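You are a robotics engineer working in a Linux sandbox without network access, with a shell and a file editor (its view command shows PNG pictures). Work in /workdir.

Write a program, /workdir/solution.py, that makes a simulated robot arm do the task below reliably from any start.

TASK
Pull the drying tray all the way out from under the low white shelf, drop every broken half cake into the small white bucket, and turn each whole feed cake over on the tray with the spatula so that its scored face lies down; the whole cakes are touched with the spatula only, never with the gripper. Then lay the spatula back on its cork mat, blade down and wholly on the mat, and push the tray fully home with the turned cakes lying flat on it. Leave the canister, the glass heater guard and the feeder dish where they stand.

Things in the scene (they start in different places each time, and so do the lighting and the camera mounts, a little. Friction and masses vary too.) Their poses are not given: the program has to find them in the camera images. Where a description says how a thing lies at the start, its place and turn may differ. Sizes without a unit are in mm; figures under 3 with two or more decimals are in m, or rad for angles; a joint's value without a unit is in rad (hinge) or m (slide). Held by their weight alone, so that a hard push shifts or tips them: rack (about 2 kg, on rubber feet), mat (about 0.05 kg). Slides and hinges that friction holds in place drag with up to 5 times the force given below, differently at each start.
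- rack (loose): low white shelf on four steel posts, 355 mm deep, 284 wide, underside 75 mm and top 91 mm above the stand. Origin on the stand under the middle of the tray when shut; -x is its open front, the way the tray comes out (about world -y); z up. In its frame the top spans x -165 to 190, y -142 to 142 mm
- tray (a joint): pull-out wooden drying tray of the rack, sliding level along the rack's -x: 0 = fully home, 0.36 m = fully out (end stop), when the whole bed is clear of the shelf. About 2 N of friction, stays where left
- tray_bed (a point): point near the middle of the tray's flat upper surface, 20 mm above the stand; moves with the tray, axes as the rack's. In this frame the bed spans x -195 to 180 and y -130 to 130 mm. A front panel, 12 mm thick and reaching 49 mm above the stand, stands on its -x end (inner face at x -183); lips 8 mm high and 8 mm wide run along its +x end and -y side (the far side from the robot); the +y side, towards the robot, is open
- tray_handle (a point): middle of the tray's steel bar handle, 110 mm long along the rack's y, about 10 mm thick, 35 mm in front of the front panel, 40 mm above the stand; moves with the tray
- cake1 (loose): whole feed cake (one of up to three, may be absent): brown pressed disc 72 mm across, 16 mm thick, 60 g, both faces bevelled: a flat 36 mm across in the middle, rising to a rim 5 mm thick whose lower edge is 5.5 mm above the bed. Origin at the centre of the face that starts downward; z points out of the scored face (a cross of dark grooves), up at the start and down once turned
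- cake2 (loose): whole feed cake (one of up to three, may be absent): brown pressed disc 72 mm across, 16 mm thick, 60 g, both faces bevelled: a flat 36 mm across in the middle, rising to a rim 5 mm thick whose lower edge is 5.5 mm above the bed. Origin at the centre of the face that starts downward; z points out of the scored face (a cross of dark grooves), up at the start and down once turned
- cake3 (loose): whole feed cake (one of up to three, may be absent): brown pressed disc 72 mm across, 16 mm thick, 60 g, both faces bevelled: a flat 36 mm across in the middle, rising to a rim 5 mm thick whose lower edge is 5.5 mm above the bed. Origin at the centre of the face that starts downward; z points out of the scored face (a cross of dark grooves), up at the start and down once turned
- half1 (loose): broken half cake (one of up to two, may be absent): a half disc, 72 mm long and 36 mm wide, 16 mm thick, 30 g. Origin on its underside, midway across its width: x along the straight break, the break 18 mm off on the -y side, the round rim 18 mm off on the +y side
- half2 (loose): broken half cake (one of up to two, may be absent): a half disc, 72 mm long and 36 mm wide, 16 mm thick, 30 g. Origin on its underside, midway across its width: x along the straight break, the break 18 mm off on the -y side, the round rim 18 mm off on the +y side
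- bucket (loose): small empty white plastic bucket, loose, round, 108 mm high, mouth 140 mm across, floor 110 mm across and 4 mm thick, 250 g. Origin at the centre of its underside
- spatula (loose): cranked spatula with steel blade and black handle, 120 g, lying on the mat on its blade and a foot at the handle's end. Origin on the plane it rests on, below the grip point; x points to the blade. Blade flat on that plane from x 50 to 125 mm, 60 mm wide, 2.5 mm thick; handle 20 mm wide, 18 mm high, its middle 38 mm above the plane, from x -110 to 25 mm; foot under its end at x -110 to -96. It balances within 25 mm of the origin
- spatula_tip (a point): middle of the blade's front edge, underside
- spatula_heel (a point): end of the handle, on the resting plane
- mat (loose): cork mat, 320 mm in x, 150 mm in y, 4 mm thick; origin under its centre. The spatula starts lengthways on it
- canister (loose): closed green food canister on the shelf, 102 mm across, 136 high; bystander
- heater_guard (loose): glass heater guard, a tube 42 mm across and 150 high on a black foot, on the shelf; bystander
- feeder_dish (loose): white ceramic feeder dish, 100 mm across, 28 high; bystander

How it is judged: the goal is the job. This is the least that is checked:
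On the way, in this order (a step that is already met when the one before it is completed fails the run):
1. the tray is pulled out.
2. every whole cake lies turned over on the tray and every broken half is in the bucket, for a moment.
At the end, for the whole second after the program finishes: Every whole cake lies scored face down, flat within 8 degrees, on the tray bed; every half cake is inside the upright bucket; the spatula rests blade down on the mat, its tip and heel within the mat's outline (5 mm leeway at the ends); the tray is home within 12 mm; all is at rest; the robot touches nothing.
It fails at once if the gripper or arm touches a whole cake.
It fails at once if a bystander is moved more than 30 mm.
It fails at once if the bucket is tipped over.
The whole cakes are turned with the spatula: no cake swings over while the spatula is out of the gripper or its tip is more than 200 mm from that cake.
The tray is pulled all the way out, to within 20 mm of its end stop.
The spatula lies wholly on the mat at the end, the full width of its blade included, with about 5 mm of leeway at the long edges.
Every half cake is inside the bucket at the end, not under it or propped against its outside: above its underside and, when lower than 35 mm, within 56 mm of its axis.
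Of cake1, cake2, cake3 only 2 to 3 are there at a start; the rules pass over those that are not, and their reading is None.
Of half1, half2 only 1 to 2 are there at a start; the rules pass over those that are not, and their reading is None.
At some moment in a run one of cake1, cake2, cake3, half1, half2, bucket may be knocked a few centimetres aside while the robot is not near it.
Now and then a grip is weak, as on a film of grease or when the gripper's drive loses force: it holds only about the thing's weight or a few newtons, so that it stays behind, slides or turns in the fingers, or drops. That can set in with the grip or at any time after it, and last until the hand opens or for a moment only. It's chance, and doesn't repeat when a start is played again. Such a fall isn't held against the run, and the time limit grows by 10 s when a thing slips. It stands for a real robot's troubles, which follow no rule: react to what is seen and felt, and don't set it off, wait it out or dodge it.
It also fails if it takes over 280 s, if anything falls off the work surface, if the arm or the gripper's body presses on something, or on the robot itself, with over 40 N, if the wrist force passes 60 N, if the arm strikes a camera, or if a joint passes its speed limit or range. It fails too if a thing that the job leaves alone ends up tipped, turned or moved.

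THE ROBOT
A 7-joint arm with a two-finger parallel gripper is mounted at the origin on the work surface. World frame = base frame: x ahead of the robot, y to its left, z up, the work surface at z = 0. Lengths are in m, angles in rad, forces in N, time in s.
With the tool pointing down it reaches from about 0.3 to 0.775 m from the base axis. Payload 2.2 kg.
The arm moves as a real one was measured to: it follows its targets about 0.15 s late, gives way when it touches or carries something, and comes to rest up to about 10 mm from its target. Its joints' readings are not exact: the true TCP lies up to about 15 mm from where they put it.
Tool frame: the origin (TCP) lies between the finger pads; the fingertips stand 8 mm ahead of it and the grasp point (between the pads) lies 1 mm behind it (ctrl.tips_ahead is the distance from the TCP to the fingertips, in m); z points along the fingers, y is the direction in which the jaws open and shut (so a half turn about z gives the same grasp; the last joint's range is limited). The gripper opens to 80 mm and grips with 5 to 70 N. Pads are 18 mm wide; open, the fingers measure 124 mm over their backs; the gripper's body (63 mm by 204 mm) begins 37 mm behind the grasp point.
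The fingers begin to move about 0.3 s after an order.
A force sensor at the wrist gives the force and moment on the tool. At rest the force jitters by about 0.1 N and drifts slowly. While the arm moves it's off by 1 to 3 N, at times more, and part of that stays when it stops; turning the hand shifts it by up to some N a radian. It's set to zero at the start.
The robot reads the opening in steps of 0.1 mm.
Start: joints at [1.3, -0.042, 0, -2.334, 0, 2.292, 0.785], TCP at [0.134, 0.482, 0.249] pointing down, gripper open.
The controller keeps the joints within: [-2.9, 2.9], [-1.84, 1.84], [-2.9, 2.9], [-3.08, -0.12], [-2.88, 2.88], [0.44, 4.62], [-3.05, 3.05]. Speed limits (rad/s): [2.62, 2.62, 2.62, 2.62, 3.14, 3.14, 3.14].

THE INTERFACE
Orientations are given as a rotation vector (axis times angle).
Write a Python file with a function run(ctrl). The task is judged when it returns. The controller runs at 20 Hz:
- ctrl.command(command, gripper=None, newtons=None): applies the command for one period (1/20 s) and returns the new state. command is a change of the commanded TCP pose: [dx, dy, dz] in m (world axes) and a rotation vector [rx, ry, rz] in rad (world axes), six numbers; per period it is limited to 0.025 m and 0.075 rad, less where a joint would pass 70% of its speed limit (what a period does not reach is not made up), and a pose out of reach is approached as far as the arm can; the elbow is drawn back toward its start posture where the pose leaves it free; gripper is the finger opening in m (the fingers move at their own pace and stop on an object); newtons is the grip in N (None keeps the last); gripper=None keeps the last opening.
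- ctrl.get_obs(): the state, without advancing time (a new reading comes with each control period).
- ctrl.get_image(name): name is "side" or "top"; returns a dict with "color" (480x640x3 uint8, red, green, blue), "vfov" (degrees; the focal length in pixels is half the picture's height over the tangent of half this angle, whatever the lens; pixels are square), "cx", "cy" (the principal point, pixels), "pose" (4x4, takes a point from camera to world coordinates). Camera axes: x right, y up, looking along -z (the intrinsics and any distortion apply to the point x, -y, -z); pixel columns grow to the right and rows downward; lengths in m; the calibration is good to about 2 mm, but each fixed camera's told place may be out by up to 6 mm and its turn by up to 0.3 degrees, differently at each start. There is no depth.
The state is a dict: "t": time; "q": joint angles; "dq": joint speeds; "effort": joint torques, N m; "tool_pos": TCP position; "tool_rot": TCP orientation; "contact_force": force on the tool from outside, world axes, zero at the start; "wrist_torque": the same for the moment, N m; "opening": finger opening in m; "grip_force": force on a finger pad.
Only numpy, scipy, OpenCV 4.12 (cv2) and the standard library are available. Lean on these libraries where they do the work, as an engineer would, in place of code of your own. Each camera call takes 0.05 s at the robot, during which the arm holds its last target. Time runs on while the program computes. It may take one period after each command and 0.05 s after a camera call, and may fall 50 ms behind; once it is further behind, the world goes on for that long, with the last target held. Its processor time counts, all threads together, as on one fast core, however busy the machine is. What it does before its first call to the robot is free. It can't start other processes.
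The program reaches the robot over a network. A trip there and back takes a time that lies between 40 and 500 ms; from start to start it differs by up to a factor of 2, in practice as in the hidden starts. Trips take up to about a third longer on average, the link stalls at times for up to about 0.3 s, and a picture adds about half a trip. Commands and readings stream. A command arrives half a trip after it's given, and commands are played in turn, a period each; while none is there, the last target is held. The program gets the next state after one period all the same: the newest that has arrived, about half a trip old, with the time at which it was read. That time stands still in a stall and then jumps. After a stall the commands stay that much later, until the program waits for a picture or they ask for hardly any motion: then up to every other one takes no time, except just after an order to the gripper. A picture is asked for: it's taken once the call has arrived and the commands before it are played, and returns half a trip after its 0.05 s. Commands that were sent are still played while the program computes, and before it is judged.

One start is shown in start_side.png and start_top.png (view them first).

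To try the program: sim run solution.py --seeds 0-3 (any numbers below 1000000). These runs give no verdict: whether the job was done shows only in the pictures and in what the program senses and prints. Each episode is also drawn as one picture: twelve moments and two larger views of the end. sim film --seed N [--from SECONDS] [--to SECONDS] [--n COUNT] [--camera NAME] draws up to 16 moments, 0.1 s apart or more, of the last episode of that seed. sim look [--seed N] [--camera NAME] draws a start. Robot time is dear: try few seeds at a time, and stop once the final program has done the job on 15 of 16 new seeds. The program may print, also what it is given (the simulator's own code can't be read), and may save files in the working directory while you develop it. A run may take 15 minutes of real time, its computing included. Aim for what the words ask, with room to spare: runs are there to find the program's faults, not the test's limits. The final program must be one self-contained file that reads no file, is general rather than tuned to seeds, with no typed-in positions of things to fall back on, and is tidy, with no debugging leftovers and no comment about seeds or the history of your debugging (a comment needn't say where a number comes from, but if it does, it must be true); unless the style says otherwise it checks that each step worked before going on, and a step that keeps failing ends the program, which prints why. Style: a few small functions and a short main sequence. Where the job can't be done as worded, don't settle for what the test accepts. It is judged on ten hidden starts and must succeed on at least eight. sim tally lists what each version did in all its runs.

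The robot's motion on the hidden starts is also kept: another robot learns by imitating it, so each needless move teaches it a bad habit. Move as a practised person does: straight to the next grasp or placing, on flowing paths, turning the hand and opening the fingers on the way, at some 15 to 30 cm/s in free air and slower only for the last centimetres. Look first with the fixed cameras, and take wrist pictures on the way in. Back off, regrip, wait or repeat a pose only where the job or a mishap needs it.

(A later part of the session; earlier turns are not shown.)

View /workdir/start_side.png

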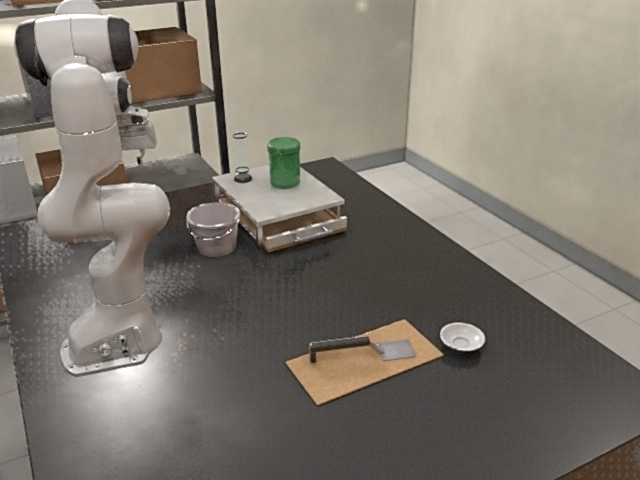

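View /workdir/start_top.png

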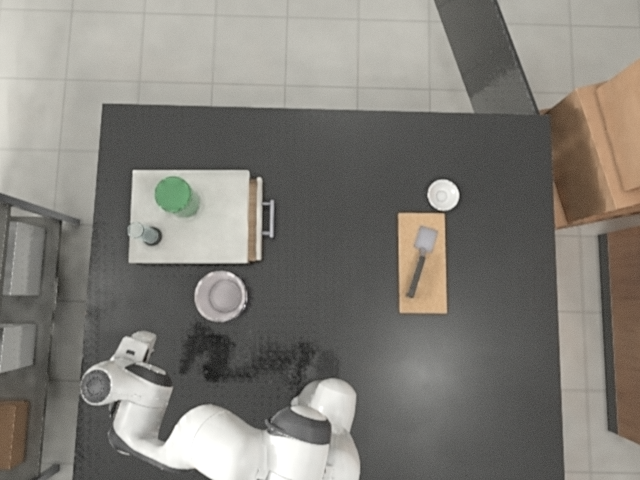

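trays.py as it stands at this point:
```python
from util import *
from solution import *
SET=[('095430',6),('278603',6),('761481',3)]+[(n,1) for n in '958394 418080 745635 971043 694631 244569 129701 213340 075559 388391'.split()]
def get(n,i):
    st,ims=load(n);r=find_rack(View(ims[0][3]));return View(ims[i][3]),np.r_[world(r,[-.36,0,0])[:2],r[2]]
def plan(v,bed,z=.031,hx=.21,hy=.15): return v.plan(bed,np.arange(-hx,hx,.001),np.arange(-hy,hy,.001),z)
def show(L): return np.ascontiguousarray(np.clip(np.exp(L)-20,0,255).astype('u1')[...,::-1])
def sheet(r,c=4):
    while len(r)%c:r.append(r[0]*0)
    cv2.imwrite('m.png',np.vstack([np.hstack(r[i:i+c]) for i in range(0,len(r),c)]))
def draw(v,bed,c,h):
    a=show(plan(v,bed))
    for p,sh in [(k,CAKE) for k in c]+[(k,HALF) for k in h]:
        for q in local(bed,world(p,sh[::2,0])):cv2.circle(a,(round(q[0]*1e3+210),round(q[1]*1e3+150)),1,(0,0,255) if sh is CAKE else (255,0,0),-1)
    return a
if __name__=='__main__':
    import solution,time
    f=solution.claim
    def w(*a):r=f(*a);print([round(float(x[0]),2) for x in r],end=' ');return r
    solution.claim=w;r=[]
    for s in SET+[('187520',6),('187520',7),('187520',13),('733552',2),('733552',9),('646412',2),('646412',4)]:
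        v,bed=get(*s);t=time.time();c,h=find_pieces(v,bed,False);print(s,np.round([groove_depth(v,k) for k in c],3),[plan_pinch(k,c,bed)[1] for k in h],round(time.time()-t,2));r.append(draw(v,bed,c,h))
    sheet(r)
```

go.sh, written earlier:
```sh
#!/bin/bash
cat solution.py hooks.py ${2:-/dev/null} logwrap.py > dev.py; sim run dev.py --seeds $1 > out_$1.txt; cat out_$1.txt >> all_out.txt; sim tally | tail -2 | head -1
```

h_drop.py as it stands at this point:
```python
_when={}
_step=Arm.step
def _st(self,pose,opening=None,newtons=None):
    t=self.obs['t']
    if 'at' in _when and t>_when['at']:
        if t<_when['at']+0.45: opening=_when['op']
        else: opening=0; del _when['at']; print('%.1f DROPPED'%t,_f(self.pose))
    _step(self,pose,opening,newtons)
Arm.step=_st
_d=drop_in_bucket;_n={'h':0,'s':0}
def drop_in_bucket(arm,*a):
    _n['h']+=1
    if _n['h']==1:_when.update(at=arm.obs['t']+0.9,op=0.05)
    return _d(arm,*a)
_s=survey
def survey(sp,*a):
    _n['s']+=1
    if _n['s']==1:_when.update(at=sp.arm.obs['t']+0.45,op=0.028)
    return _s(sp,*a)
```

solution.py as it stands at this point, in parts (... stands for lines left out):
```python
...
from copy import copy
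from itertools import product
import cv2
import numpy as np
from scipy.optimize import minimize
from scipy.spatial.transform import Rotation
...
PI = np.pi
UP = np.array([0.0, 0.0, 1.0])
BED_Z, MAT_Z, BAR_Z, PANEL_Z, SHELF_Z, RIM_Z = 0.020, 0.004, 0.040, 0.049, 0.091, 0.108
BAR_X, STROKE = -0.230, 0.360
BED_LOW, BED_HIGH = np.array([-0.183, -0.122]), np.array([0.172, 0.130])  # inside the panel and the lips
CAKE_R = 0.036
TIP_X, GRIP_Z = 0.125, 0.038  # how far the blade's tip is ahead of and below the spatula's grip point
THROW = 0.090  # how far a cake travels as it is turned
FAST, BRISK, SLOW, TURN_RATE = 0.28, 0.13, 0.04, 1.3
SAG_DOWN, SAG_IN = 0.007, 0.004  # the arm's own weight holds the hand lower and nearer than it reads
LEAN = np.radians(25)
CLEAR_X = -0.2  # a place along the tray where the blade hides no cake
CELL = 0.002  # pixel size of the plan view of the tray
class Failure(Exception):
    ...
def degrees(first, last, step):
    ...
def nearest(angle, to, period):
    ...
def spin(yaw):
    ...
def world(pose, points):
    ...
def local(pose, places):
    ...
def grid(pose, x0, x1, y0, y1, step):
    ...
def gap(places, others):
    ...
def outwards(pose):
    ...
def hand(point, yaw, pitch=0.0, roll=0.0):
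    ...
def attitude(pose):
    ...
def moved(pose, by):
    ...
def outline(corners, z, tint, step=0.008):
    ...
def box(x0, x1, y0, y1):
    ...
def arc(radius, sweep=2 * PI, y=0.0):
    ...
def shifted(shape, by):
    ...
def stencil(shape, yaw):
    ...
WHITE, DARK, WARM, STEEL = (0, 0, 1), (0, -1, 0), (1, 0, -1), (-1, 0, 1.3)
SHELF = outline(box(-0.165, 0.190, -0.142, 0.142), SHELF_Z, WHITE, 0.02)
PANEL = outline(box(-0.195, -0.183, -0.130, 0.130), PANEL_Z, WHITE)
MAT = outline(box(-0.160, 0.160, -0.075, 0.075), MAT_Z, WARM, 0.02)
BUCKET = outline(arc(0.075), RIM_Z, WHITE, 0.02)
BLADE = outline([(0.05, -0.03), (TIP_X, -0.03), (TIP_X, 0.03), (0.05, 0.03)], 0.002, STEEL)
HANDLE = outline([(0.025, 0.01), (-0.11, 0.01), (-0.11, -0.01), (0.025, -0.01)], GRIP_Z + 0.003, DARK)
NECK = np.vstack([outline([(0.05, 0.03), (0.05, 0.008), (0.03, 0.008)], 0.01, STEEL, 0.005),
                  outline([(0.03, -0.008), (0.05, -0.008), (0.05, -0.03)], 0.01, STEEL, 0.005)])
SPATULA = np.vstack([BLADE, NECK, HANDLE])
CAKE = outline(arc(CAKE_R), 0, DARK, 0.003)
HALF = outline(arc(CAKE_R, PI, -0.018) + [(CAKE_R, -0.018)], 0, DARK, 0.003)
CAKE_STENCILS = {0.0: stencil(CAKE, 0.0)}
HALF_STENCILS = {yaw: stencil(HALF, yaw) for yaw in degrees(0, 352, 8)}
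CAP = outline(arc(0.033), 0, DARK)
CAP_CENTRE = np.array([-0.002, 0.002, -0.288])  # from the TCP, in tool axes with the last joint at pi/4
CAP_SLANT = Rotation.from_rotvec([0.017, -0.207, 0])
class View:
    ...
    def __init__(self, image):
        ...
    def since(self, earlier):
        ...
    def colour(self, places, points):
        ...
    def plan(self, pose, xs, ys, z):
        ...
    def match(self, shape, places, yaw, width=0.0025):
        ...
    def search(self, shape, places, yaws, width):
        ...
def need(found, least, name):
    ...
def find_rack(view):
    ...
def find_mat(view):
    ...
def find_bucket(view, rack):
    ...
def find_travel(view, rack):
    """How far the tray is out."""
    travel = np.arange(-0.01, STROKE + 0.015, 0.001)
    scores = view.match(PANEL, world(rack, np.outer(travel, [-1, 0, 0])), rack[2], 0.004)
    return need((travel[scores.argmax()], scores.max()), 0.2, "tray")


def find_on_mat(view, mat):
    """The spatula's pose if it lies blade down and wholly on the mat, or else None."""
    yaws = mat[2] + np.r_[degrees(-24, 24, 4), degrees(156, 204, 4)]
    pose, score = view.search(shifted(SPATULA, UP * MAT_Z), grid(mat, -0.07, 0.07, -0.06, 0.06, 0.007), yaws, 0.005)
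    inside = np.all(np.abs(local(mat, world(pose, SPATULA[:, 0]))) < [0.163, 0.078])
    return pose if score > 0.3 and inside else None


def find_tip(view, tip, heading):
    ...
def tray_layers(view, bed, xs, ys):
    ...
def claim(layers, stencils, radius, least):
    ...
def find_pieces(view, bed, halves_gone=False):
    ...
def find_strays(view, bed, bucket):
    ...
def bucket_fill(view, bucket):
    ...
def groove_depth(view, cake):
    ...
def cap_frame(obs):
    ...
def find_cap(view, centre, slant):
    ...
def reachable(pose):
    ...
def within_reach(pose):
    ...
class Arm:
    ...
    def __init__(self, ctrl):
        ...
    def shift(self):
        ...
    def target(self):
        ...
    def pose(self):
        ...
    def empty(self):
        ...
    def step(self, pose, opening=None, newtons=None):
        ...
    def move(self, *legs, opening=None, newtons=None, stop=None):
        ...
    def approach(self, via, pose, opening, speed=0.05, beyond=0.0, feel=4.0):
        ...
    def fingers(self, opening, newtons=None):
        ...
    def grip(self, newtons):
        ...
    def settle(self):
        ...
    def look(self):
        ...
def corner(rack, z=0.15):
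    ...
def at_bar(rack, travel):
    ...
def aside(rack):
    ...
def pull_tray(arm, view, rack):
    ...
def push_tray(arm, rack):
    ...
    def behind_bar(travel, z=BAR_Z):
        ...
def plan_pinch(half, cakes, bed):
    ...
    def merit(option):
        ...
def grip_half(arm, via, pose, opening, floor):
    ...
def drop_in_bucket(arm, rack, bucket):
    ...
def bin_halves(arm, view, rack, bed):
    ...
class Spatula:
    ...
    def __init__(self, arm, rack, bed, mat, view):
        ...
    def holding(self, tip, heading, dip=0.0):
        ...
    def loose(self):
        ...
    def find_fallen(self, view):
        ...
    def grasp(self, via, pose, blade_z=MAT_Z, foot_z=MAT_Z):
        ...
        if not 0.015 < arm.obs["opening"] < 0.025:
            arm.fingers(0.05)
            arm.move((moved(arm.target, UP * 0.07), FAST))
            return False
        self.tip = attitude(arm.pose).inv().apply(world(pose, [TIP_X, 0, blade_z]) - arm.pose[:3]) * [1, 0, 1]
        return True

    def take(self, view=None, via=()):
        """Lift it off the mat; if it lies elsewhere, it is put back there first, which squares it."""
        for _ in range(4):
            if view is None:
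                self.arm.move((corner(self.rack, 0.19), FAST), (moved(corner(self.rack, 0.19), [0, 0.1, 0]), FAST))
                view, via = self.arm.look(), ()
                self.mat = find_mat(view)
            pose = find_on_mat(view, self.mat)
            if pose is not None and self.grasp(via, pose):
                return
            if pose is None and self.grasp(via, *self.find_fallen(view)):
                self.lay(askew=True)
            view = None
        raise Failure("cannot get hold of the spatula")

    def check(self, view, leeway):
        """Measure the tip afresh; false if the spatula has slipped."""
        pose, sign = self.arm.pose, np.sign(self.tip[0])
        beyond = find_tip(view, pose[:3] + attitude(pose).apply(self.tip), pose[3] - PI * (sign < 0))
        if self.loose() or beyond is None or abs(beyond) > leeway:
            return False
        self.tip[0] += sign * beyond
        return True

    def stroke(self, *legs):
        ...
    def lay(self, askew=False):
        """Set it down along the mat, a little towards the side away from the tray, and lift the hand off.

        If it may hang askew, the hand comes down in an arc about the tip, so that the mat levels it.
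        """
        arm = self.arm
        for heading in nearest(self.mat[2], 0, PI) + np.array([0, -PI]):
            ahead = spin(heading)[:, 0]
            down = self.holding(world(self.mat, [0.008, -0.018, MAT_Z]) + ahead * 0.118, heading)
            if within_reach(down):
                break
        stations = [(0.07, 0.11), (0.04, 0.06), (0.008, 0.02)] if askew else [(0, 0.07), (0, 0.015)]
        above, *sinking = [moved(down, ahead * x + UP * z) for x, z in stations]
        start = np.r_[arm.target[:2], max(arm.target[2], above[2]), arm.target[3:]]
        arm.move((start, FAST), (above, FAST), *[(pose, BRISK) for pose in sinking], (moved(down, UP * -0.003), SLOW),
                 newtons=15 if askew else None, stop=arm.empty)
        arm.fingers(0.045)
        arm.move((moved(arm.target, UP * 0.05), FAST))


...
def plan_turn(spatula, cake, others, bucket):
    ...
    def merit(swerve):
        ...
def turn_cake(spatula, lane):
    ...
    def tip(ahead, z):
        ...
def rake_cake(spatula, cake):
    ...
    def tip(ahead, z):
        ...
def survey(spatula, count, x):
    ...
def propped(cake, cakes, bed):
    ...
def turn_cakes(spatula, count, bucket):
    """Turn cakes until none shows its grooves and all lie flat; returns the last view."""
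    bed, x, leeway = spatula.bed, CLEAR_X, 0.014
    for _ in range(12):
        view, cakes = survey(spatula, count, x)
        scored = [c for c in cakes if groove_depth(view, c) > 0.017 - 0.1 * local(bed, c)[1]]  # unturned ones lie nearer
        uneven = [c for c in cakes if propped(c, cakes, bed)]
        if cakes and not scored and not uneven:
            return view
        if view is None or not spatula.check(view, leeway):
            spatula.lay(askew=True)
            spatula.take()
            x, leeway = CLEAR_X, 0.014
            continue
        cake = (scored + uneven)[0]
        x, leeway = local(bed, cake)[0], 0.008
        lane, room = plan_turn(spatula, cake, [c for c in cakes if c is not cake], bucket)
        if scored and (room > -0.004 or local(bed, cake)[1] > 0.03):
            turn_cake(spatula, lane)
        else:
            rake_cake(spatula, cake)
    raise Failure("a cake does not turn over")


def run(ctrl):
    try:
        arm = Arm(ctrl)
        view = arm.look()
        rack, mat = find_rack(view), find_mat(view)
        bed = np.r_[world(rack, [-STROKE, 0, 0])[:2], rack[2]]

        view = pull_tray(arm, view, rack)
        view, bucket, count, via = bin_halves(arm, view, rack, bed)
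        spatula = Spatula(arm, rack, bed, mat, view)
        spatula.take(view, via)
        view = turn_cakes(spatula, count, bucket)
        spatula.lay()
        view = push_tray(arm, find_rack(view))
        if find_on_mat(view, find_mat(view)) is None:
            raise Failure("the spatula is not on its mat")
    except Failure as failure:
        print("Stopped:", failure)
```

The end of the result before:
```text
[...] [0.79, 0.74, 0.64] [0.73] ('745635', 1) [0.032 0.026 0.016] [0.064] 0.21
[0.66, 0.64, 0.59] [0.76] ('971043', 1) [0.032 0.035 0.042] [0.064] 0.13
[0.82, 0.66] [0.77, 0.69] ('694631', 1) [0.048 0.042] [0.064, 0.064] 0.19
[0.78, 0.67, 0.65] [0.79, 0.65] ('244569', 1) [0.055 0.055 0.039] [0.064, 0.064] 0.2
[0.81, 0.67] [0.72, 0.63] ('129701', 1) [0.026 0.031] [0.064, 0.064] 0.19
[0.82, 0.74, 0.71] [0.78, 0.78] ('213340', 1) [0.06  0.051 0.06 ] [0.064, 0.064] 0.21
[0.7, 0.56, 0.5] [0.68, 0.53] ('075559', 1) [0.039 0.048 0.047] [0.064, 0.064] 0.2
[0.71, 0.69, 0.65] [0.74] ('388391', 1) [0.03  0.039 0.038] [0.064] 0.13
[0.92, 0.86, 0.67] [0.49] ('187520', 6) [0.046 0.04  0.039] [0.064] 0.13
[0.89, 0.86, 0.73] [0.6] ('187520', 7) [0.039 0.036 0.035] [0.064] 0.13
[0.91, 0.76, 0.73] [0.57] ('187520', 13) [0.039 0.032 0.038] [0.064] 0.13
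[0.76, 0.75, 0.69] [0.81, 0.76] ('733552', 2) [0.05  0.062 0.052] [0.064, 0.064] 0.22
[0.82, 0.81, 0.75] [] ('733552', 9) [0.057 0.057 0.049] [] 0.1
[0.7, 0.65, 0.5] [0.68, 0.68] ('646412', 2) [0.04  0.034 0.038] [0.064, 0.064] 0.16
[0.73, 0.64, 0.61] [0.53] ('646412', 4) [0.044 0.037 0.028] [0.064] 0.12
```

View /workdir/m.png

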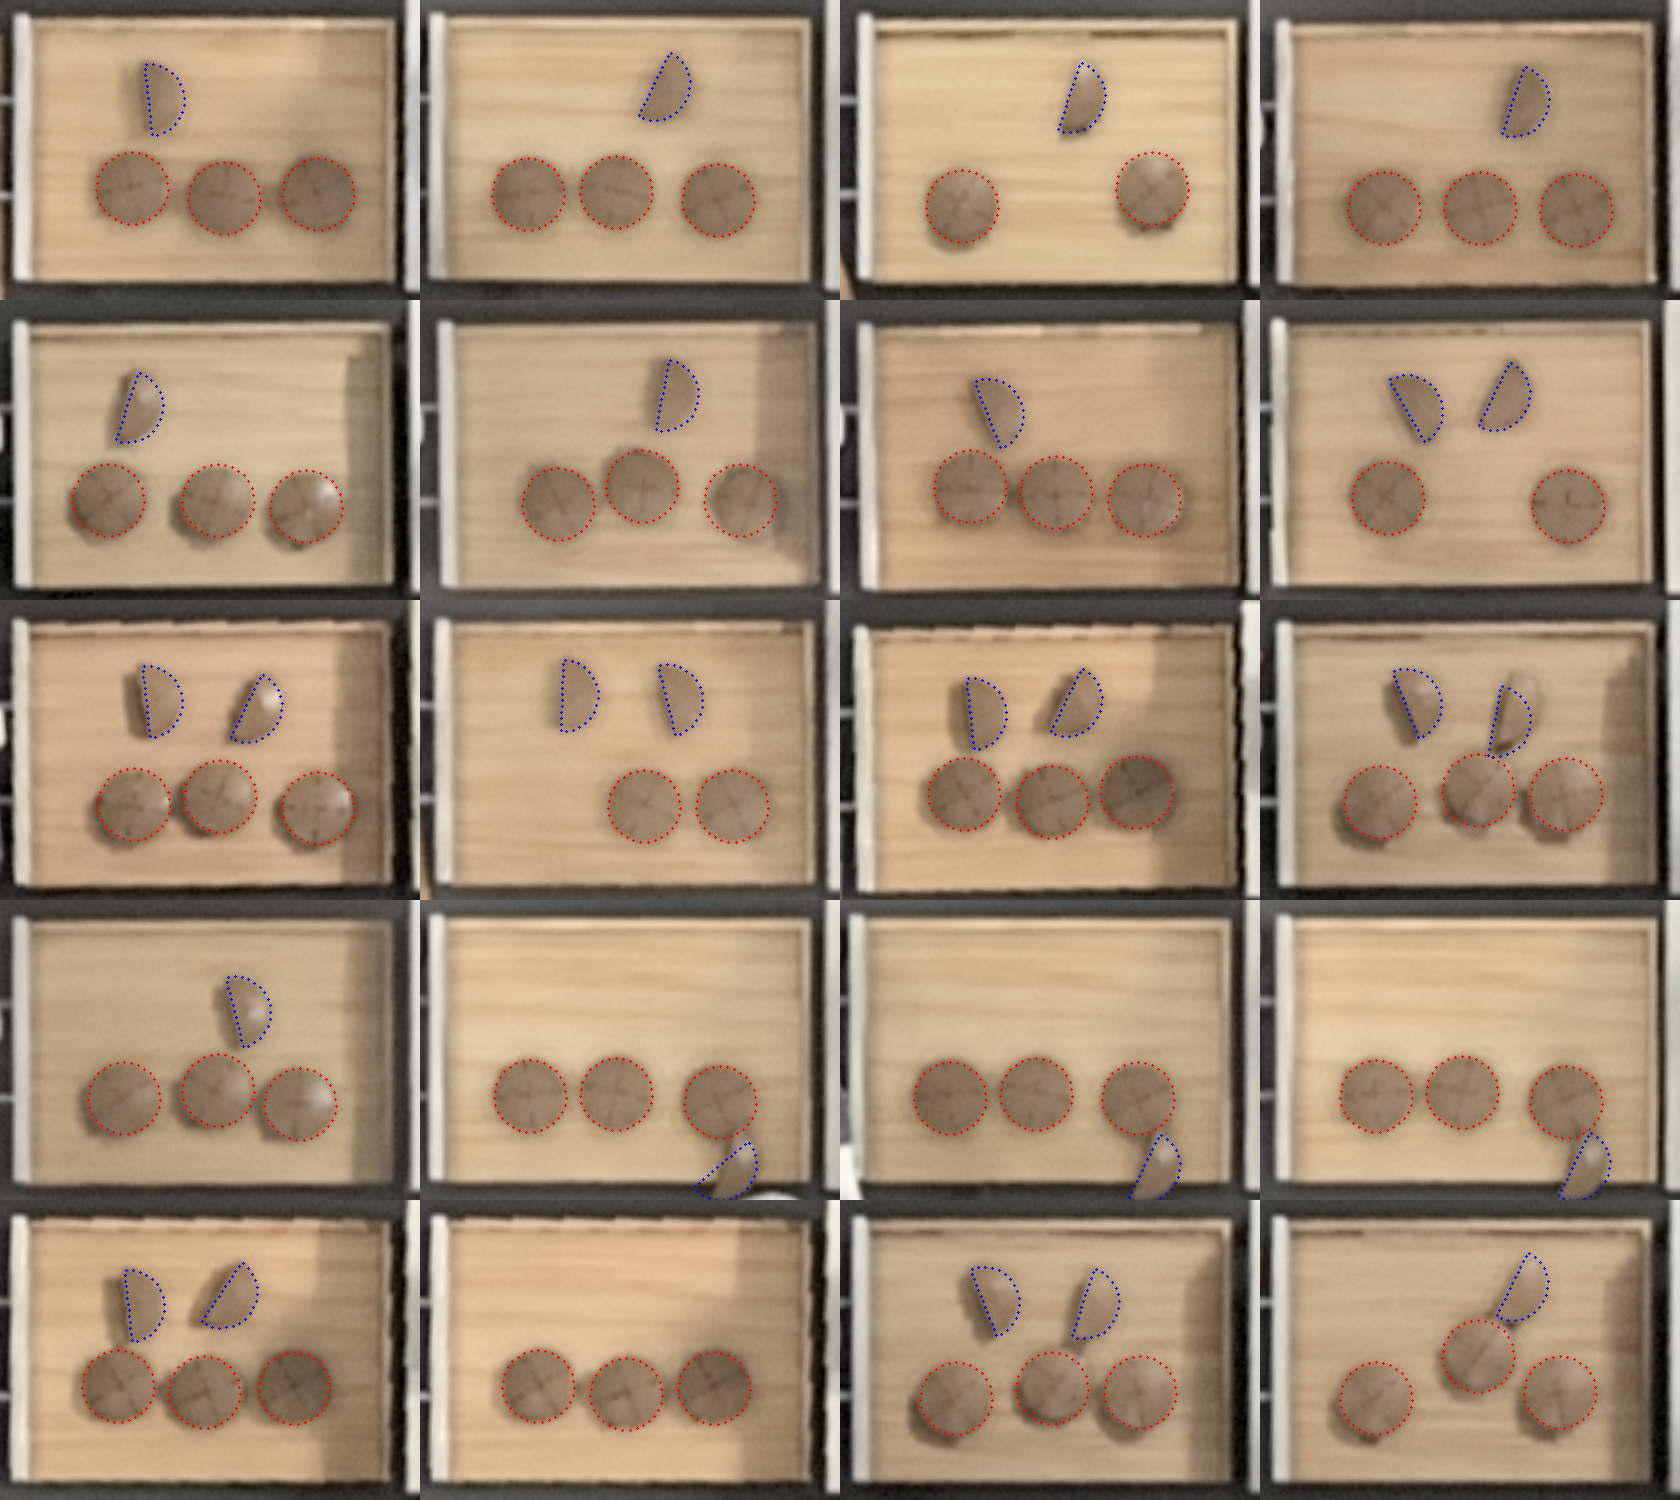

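```bash
cd /workdir && python - <<'E'
s=open('solution.py').read()
def rep(a,b):
    global s
    assert s.count(a)==1,a
    s=s.replace(a,b)
rep('''def find_on_mat(view, mat):
    """The spatula's pose if it lies blade down and wholly on the mat, or else None."""''','''def find_on_mat(view, mat, overhang):
    """The spatula's pose if it lies blade down on the mat, with no more than this overhang, or else None."""''')
rep('< [0.163, 0.078])','< np.add([0.160, 0.075], overhang))')
a=s.index('    def take(self'); b=s.index('    def check(self')
s=s[:a]+'''    def stand_back(self):
        """Draw the arm out of the way of the mat and the tray, and look."""
        self.arm.move((corner(self.rack, 0.19), FAST), (moved(corner(self.rack, 0.19), [0, 0.1, 0]), FAST))
        view = self.arm.look()
        self.mat = find_mat(view)
        return view

    def take(self, view, via=()):
        """Lift it off the mat; if it lies elsewhere, it is put back there first, which squares it."""
        for _ in range(4):
            pose = find_on_mat(view, self.mat, 0.02)
            if pose is not None and self.grasp(via, pose):
                return
            if pose is None and self.grasp(via, *self.find_fallen(view)):
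                self.lay(askew=True)
            view, via = self.stand_back(), ()
        raise Failure("cannot get hold of the spatula")

    def confirm_laid(self, view):
        """See that it lies wholly on the mat, and lay it afresh if not."""
        self.mat = find_mat(view)
        for _ in range(3):
            if find_on_mat(view, self.mat, 0.003) is not None:
                return
            self.take(view)
            self.lay()
            view = self.stand_back()
        raise Failure("the spatula does not stay on its mat")

'''+s[b:]
rep('''        """Set it down along the mat, a little towards the side away from the tray, and lift the hand off.
''','''        """Set it down along the mat, a little away from the tray, and lift the hand off; false if it came loose.
''')
rep('''        arm.fingers(0.045)
        arm.move((moved(arm.target, UP * 0.05), FAST))
''','''        firm = not self.loose()
        arm.fingers(0.045)
        arm.move((moved(arm.target, UP * 0.05), FAST))
        return firm
''')
rep('''            spatula.take()
''','''            spatula.take(spatula.stand_back())
''')
rep('''        spatula.lay()
        view = push_tray(arm, find_rack(view))
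        if find_on_mat(view, find_mat(view)) is None:
            raise Failure("the spatula is not on its mat")
''','''        if not spatula.lay():
            spatula.confirm_laid(spatula.stand_back())
        view = push_tray(arm, find_rack(view))
        spatula.confirm_laid(view)
''')
open('solution.py','w').write(s)
E
cat > h_drop.py <<'E'
_when={}
_step=Arm.step
def _st(self,pose,opening=None,newtons=None):
    t=self.obs['t']
    if 'at' in _when and t>_when['at']:
        if t<_when['at']+0.45: opening=_when['op']
        else: opening=0; del _when['at']; print('%.1f DROPPED'%t,_f(self.pose))
    _step(self,pose,opening,newtons)
Arm.step=_st
_d=drop_in_bucket;_n={'h':0,'s':0}
def drop_in_bucket(arm,*a):
    _n['h']+=1
    if _n['h']==1:_when.update(at=arm.obs['t']+0.9,op=0.05)
    return _d(arm,*a)
_s=survey
def survey(sp,*a):
    _n['s']+=1
    if _n['s']==2:_when.update(at=sp.arm.obs['t']+0.6,op=0.028)
    return _s(sp,*a)
E
./go.sh 3 h_drop.py; grep -v "groove\|approach\|find_cap" out_3.txt | cut -c1-170
```

```text
version 13, dev.py: 1 runs, on seeds 3; peak wrist force 13 N, highest fall 63 mm, largest shift of a thing to be left alone 0 mm
seed 3: ran (90.49 s, 0.81 s of it while the program computed)
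  peaks (forces smoothed over 0.04 s; joint_speed as a share of its limit): {'wrist_N': 12.8, 'joint_speed': 0.48}
  printed:
    0.0 find_travel 0.003
    4.9 grip 14.971
    9.8 find_travel 0.361
    9.8 claim [(0.91, -14, 44), (0.86, 88, 52), (0.78, -102, 46)]
    9.8 claim [(0.71, 40, -56)]
    9.8 plan_pinch ([610, -55, 466] 0.064)
    14.2 grip 15.388
    14.2 grip_half shift [-2, -2, -9] at [613, -58, 27, 469, 5, 1] err [2, 0, -3, 3, 5, 1] F [ 0.8 -0.8  1. ] op 35.5
    15.6 DROPPED [500, -13, 110, 300, 42, 10]
    18.4 drop_in_bucket False
    18.6 claim [(0.91, -14, 44), (0.85, -102, 46), (0.84, 90, 52)]
    18.6 claim []
    20.8 claim [(0.9, -14, 44), (0.88, 88, 52), (0.81, -102, 46)]
    20.8 claim []
    20.8 find_strays ([363, 60, 2047])
    20.8 plan_pinch ([363, 60, 1523] 0.064)
    25.9 grip 14.761
    25.9 grip_half shift [-3, -2, -5] at [362, 60, 8, 1514, -2, 10] err [1, 1, -2, -10, -2, 10] F [-0.5 -0.6  1.1] op 37.4
    30.2 drop_in_bucket True
    30.4 claim [(0.92, -14, 44), (0.89, 88, 52), (0.85, -102, 46)]
    30.4 claim []
    30.4 find_on_mat [442, -437, -48]
    35.4 grip 68.888
    35.4 grasp (True [122, 0, -38]) at [445, -435, 43, -42, 9, 13] err [-3, 6, 1, 6, 9, 13] F [-3.   3.1  5.9] op 19.7
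    37.6 claim [(0.92, -14, 44), (0.88, 88, 52), (0.85, -100, 46)]
    37.6 find_tip 0.001
    37.6 check (True [123, 0, -38])
    37.6 plan_turn ([510, -197, 12] 0.008)
    41.9 turn_cake None
    42.9 DROPPED [349, -200, 100, 2, 81, 12]
    45.1 lay False
    47.1 find_on_mat None
    47.1 find_fallen ([323, -206, 27] 0.020 0.000)
    51.1 grip 69.465
    51.1 grasp (True [119, 0, -41]) at [326, -204, 50, 30, -95, 15] err [-2, 4, 2, 3, 5, 15] F [-0.1  0.1 -0.3] op 19.6
    55.8 lay True
    58.7 find_on_mat [451, -449, -201]
    63.3 grip 69.830
    63.3 grasp (True [126, 0, -39]) at [451, -446, 44, -207, 12, 8] err [-3, 5, 2, -6, 12, 8] F [-3.8  3.3  7.1] op 19.6
    65.5 claim [(0.93, -14, 44), (0.91, -94, -40), (0.88, 88, 52)]
    65.5 find_tip 0.001
    65.5 check (True [127, 0, -39])
    65.5 plan_turn ([511, -111, 12] 0.008)
    70.0 turn_cake None
    72.0 claim [(0.86, 88, 52), (0.83, -96, -40), (0.78, -8, -40)]
    72.0 find_tip -0.004
    72.0 check (True [123, 0, -39])
    72.0 plan_turn ([501, -9, 12] 0.008)
    76.3 turn_cake None
    77.9 claim [(0.94, 98, -36), (0.84, -94, -40), (0.79, -8, -42)]
    82.2 lay True
    89.0 find_travel 0.001
    89.0 find_on_mat [446, -449, -191]
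    LOG data/run_22525595069.pkl
seed 3 drawn, picture: /workdir/pics/film_46_3.png
1 run
```

```bash
cd /workdir && python - <<'E'
import re
s=open('solution.py').read()
names=set(re.findall(r'^\s*def (\w+)',s,re.M))|set(re.findall(r'\b[A-Z][A-Z_]{2,}\b',s))
print([n for n in names if len(re.findall(r'\b'+n+r'\b',s))<2], max(map(len,s.splitlines())), len(s.splitlines()))
E
cat > endv.py <<'E'
from trays import *
import sys,re
r=[]
for f in sys.argv[1:]:
  for seed,n in re.findall(r'seed (\d+): ran.*?LOG data/run_(\d+)',open(f).read(),re.S):
    st,ims=load(n);v,bed=get(n,len(ims)-2);a=show(plan(v,bed,hx=.21,hy=.15));cv2.putText(a,seed,(25,35),0,.7,(255,0,0),2)
    b=cv2.resize(np.ascontiguousarray(ims[-1][3]['color'][90:340,130:560,::-1]),(516,300),interpolation=cv2.INTER_CUBIC)
    r.append(np.hstack([a,b]))
sheet(r,2)
E
./go.sh 100-103; grep -v "groove\|approach\|find_cap\|drawn\|turn_cake" out_100-103.txt | cut -c1-150; python endv.py out_100-103.txt
```

View /workdir/m.png

```text
['BORDER_REPLICATE', 'MORPH_ELLIPSE', 'TM_CCORR', 'CHAIN_APPROX_SIMPLE', 'TCP', 'MORPH_CLOSE', 'INTER_LINEAR', 'RETR_EXTERNAL'] 131 781
version 14, dev.py: 4 runs, on seeds 100-103; peak wrist force 13 N, highest fall 73 mm, largest shift of a thing to be left alone 3 mm
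seed 100: ran (25.81 s, 0.45 s of it while the program computed)
  peaks (forces smoothed over 0.04 s; joint_speed as a share of its limit): {'wrist_N': 13.24, 'joint_speed': 0.55}
  printed:
    0.0 find_travel 0.020
    4.7 grip 14.904
    9.5 find_travel 0.357
    9.5 claim [(0.7, 10, 60), (0.63, 104, 48), (0.59, -74, 56)]
    9.5 claim [(0.78, 64, -52), (0.76, -48, -42), (0.41, 136, 150)]
    9.5 plan_pinch ([548, -66, 380] 0.064)
    13.6 grip 15.287
    13.6 grip_half shift [-5, -7, -8] at [551, -66, 26, 379, 4, 10] err [2, 1, -4, -1, 4, 10] F [-0.9  0.1  1.1] op 35.4
    17.6 drop_in_bucket True
    17.9 claim [(0.7, 12, 58), (0.65, -78, 54), (0.59, 104, 46)]
    17.9 claim [(0.79, 62, -50), (0.38, 98, 116)]
    17.9 plan_pinch ([401, 75, 1043] 0.064)
    22.5 grip 1.096
    22.5 grip_half shift [-5, -8, -6] at [405, 76, 27, 1032, 1, 0] err [4, 1, -3, -11, 1, 0] F [ 0.9 -0.4  2.2] op 0.5
    24.2 drop_in_bucket False
    24.4 claim [(0.69, -80, 54), (0.62, 104, 48)]
    24.4 claim [(0.81, 62, -50), (0.61, -4, 64), (0.39, 140, 148)]
    Stopped: cannot tell the halves from the whole cakes
    LOG data/run_22579401997.pkl
seed 101: ran (60.18 s, 0.35 s of it while the program computed)
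  peaks (forces smoothed over 0.04 s; joint_speed as a share of its limit): {'wrist_N': 12.35, 'joint_speed': 0.42}
  printed:
    0.0 find_travel 0.007
    4.8 grip 14.925
    9.9 find_travel 0.359
    9.9 claim [(0.75, -88, 52), (0.72, 86, 54)]
    9.9 claim [(0.79, 34, -62), (0.72, -66, -50)]
    9.9 plan_pinch ([617, -35, 48] 0.064)
    14.0 grip 15.590
    14.0 grip_half shift [-3, 2, -7] at [619, -34, 26, 49, 6, 17] err [2, 1, -4, 1, 6, 17] F [-0.6 -0.   0.9] op 35.4
    18.1 drop_in_bucket True
    18.3 claim [(0.78, -88, 52), (0.72, 80, 54)]
    18.3 claim [(0.79, 34, -58)]
    18.3 plan_pinch ([624, 65, 467] 0.064)
    23.4 grip 16.203
    23.4 grip_half shift [-4, 1, -7] at [623, 66, 28, 454, 9, 3] err [1, 2, -2, -13, 9, 3] F [-1.   0.   1.7] op 35.4
    27.3 drop_in_bucket True
    27.5 claim [(0.78, 70, 80), (0.75, -88, 52)]
    27.5 claim []
    27.5 find_on_mat [445, -379, -173]
    32.7 grip 69.812
    32.7 grasp (True [122, 0, -38]) at [448, -376, 43, -169, 11, 10] err [-3, 4, 1, 4, 11, 10] F [-2.9  1.9  6.1] op 19.6
    35.0 claim [(0.79, 70, 80), (0.71, -82, 52)]
    35.0 find_tip 0.001
    35.0 check (True [123, 0, -38])
    35.0 plan_turn ([515, -52, 13] 0.008)
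    41.1 claim [(0.87, -86, -32), (0.78, 70, 80)]
    41.1 find_tip -0.003
    41.1 check (True [120, 0, -38])
    41.1 plan_turn ([485, 99, 13] 0.008)
    47.6 claim [(0.86, -86, -32), (0.8, 64, -22)]
    52.0 lay True
    58.7 find_travel 0.001
    58.7 find_on_mat [468, -365, -102]
    LOG data/run_22630782602.pkl
seed 102: ran (51.08 s, 0.33 s of it while the program computed)
  peaks (forces smoothed over 0.04 s; joint_speed as a share of its limit): {'wrist_N': 12.49, 'joint_speed': 0.43}
  printed:
    0.0 find_travel 0.015
    4.7 grip 14.941
    9.8 find_travel 0.360
    9.8 claim [(0.68, -90, 56), (0.64, 98, 58)]
    9.8 claim [(0.74, 60, -70)]
    9.8 plan_pinch ([618, 94, 143] 0.064)
    14.6 grip 8.650
    14.6 grip_half shift [2, 6, -8] at [621, 94, 28, 147, 6, 7] err [2, 1, -2, 4, 6, 7] F [0.1 0.4 1. ] op 35.6
    18.6 drop_in_bucket True
    18.8 claim [(0.71, -90, 56), (0.65, 102, 56)]
    18.8 claim []
    18.8 find_on_mat [454, -318, -305]
    23.8 grip 31.904
    23.8 grasp (True [122, 0, -37]) at [457, -318, 43, -304, 12, 8] err [-3, 4, 1, 1, 12, 8] F [-1.3  0.5  2.6] op 19.8
    26.1 claim [(0.72, -90, 56), (0.66, 98, 58)]
    26.1 find_tip 0.004
    26.1 check (True [126, 0, -37])
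    26.1 plan_turn ([487, -52, -32] 0.008)
    32.1 claim [(0.79, -82, -32), (0.66, 98, 60)]
    32.1 find_tip -0.007
    32.1 check (True [119, 0, -37])
    32.1 plan_turn ([489, 136, -32] 0.008)
    38.3 claim [(0.79, -82, -32), (0.67, 94, -36)]
    42.8 lay True
    49.6 find_travel 0.002
    49.6 find_on_mat [460, -313, -205]
    LOG data/run_22608588128.pkl
seed 103: ran (51.42 s, 0.33 s of it while the program computed)
  peaks (forces smoothed over 0.04 s; joint_speed as a share of its limit): {'wrist_N': 13.21, 'joint_speed': 0.43}
  printed:
    0.0 find_travel 0.019
    5.2 grip 14.979
    10.1 find_travel 0.358
    10.1 claim [(0.9, 110, 42), (0.88, -92, 42)]
    10.1 claim [(0.72, 40, -42)]
    10.1 plan_pinch ([624, 31, -186] 0.064)
    14.4 grip 15.030
    14.4 grip_half shift [-4, 13, -9] at [624, 30, 28, -181, 17, 9] err [-1, 1, -2, 5, 17, 9] F [-0.3 -0.2 -0.3] op 35.4
    18.6 drop_in_bucket True
    19.0 claim [(0.9, 110, 40), (0.89, -92, 42)]
    19.0 claim []
    19.0 find_on_mat [427, -411, -350]
    24.2 grip 69.763
    24.2 grasp (True [124, 0, -37]) at [430, -407, 43, -344, 12, 8] err [-3, 5, 1, 5, 12, 8] F [-3.5  2.4  5.8] op 19.6
    26.3 claim [(0.9, 110, 42), (0.89, -92, 42)]
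    26.3 find_tip 0.002
    26.3 check (True [126, 0, -37])
    26.3 plan_turn ([548, -105, 59] 0.008)
    32.2 claim [(0.92, 110, 42), (0.9, -96, -44)]
    32.2 find_tip -0.004
    32.2 check (True [122, 0, -37])
    32.2 plan_turn ([536, 96, 59] 0.008)
    38.6 claim [(0.9, -96, -44), (0.78, 96, -50)]
    43.0 lay True
    50.0 find_travel 0.001
    50.0 find_on_mat [441, -405, -261]
    LOG data/run_22595975256.pkl
4 run
```

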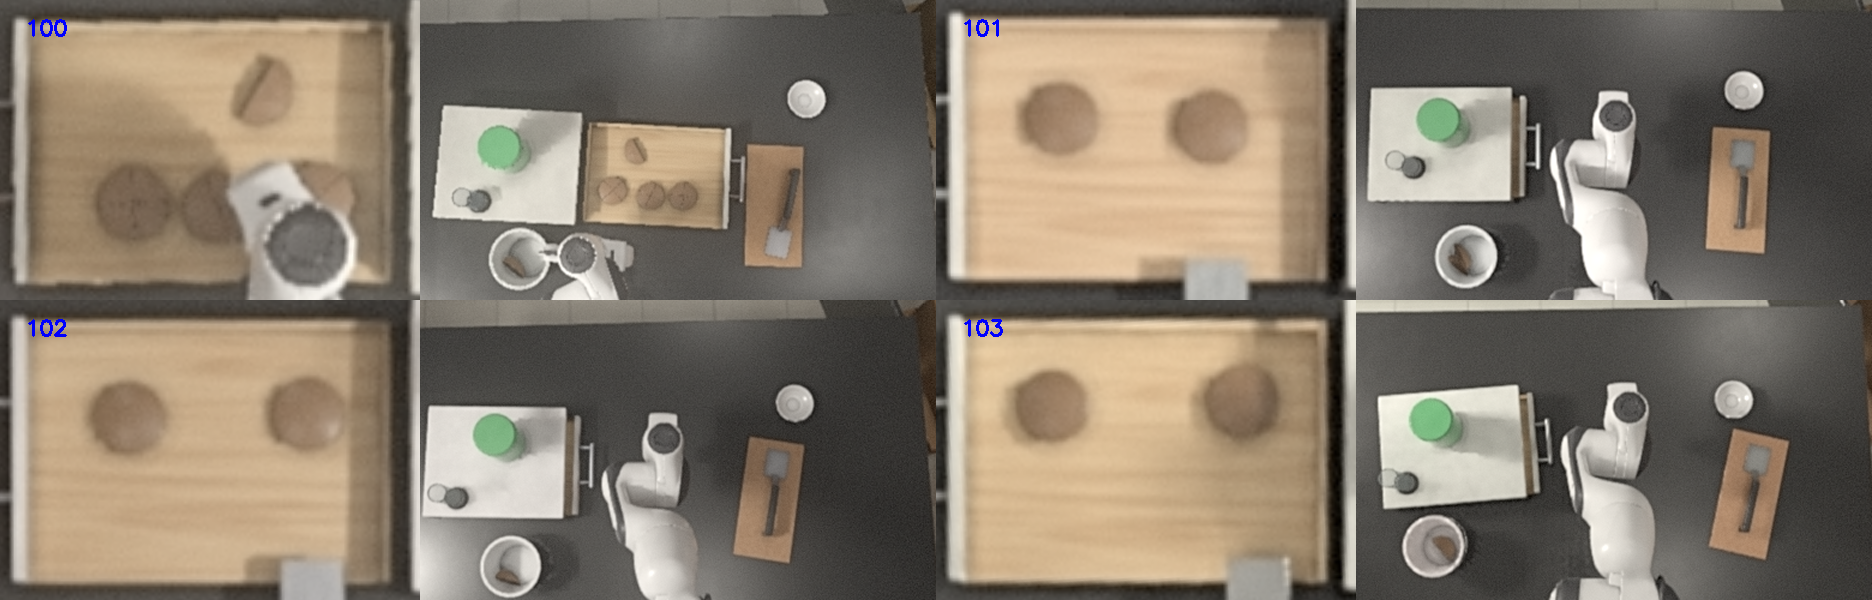

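```bash
cd /workdir && cat > t15.py <<'E'
from trays import *
import solution
r=[]
for i in (2,4,6):
    v,bed=get('401997',i)
    xs, ys = np.arange(-0.182, 0.172, CELL), np.arange(-0.120, 0.166, CELL)
    L=tray_layers(v,bed,xs,ys)
    k=lambda a:cv2.resize(a,None,fx=3,fy=3,interpolation=cv2.INTER_NEAREST)
    r+=[k(show(v.plan(bed,xs,ys,.031))),k(np.dstack([L[...,0]*255]*3).astype('u1')),k(np.dstack([np.hypot(L[...,1],L[...,2])*255]*3).astype('u1'))]
sheet(r,3)
E
python t15.py
```

View /workdir/m.png

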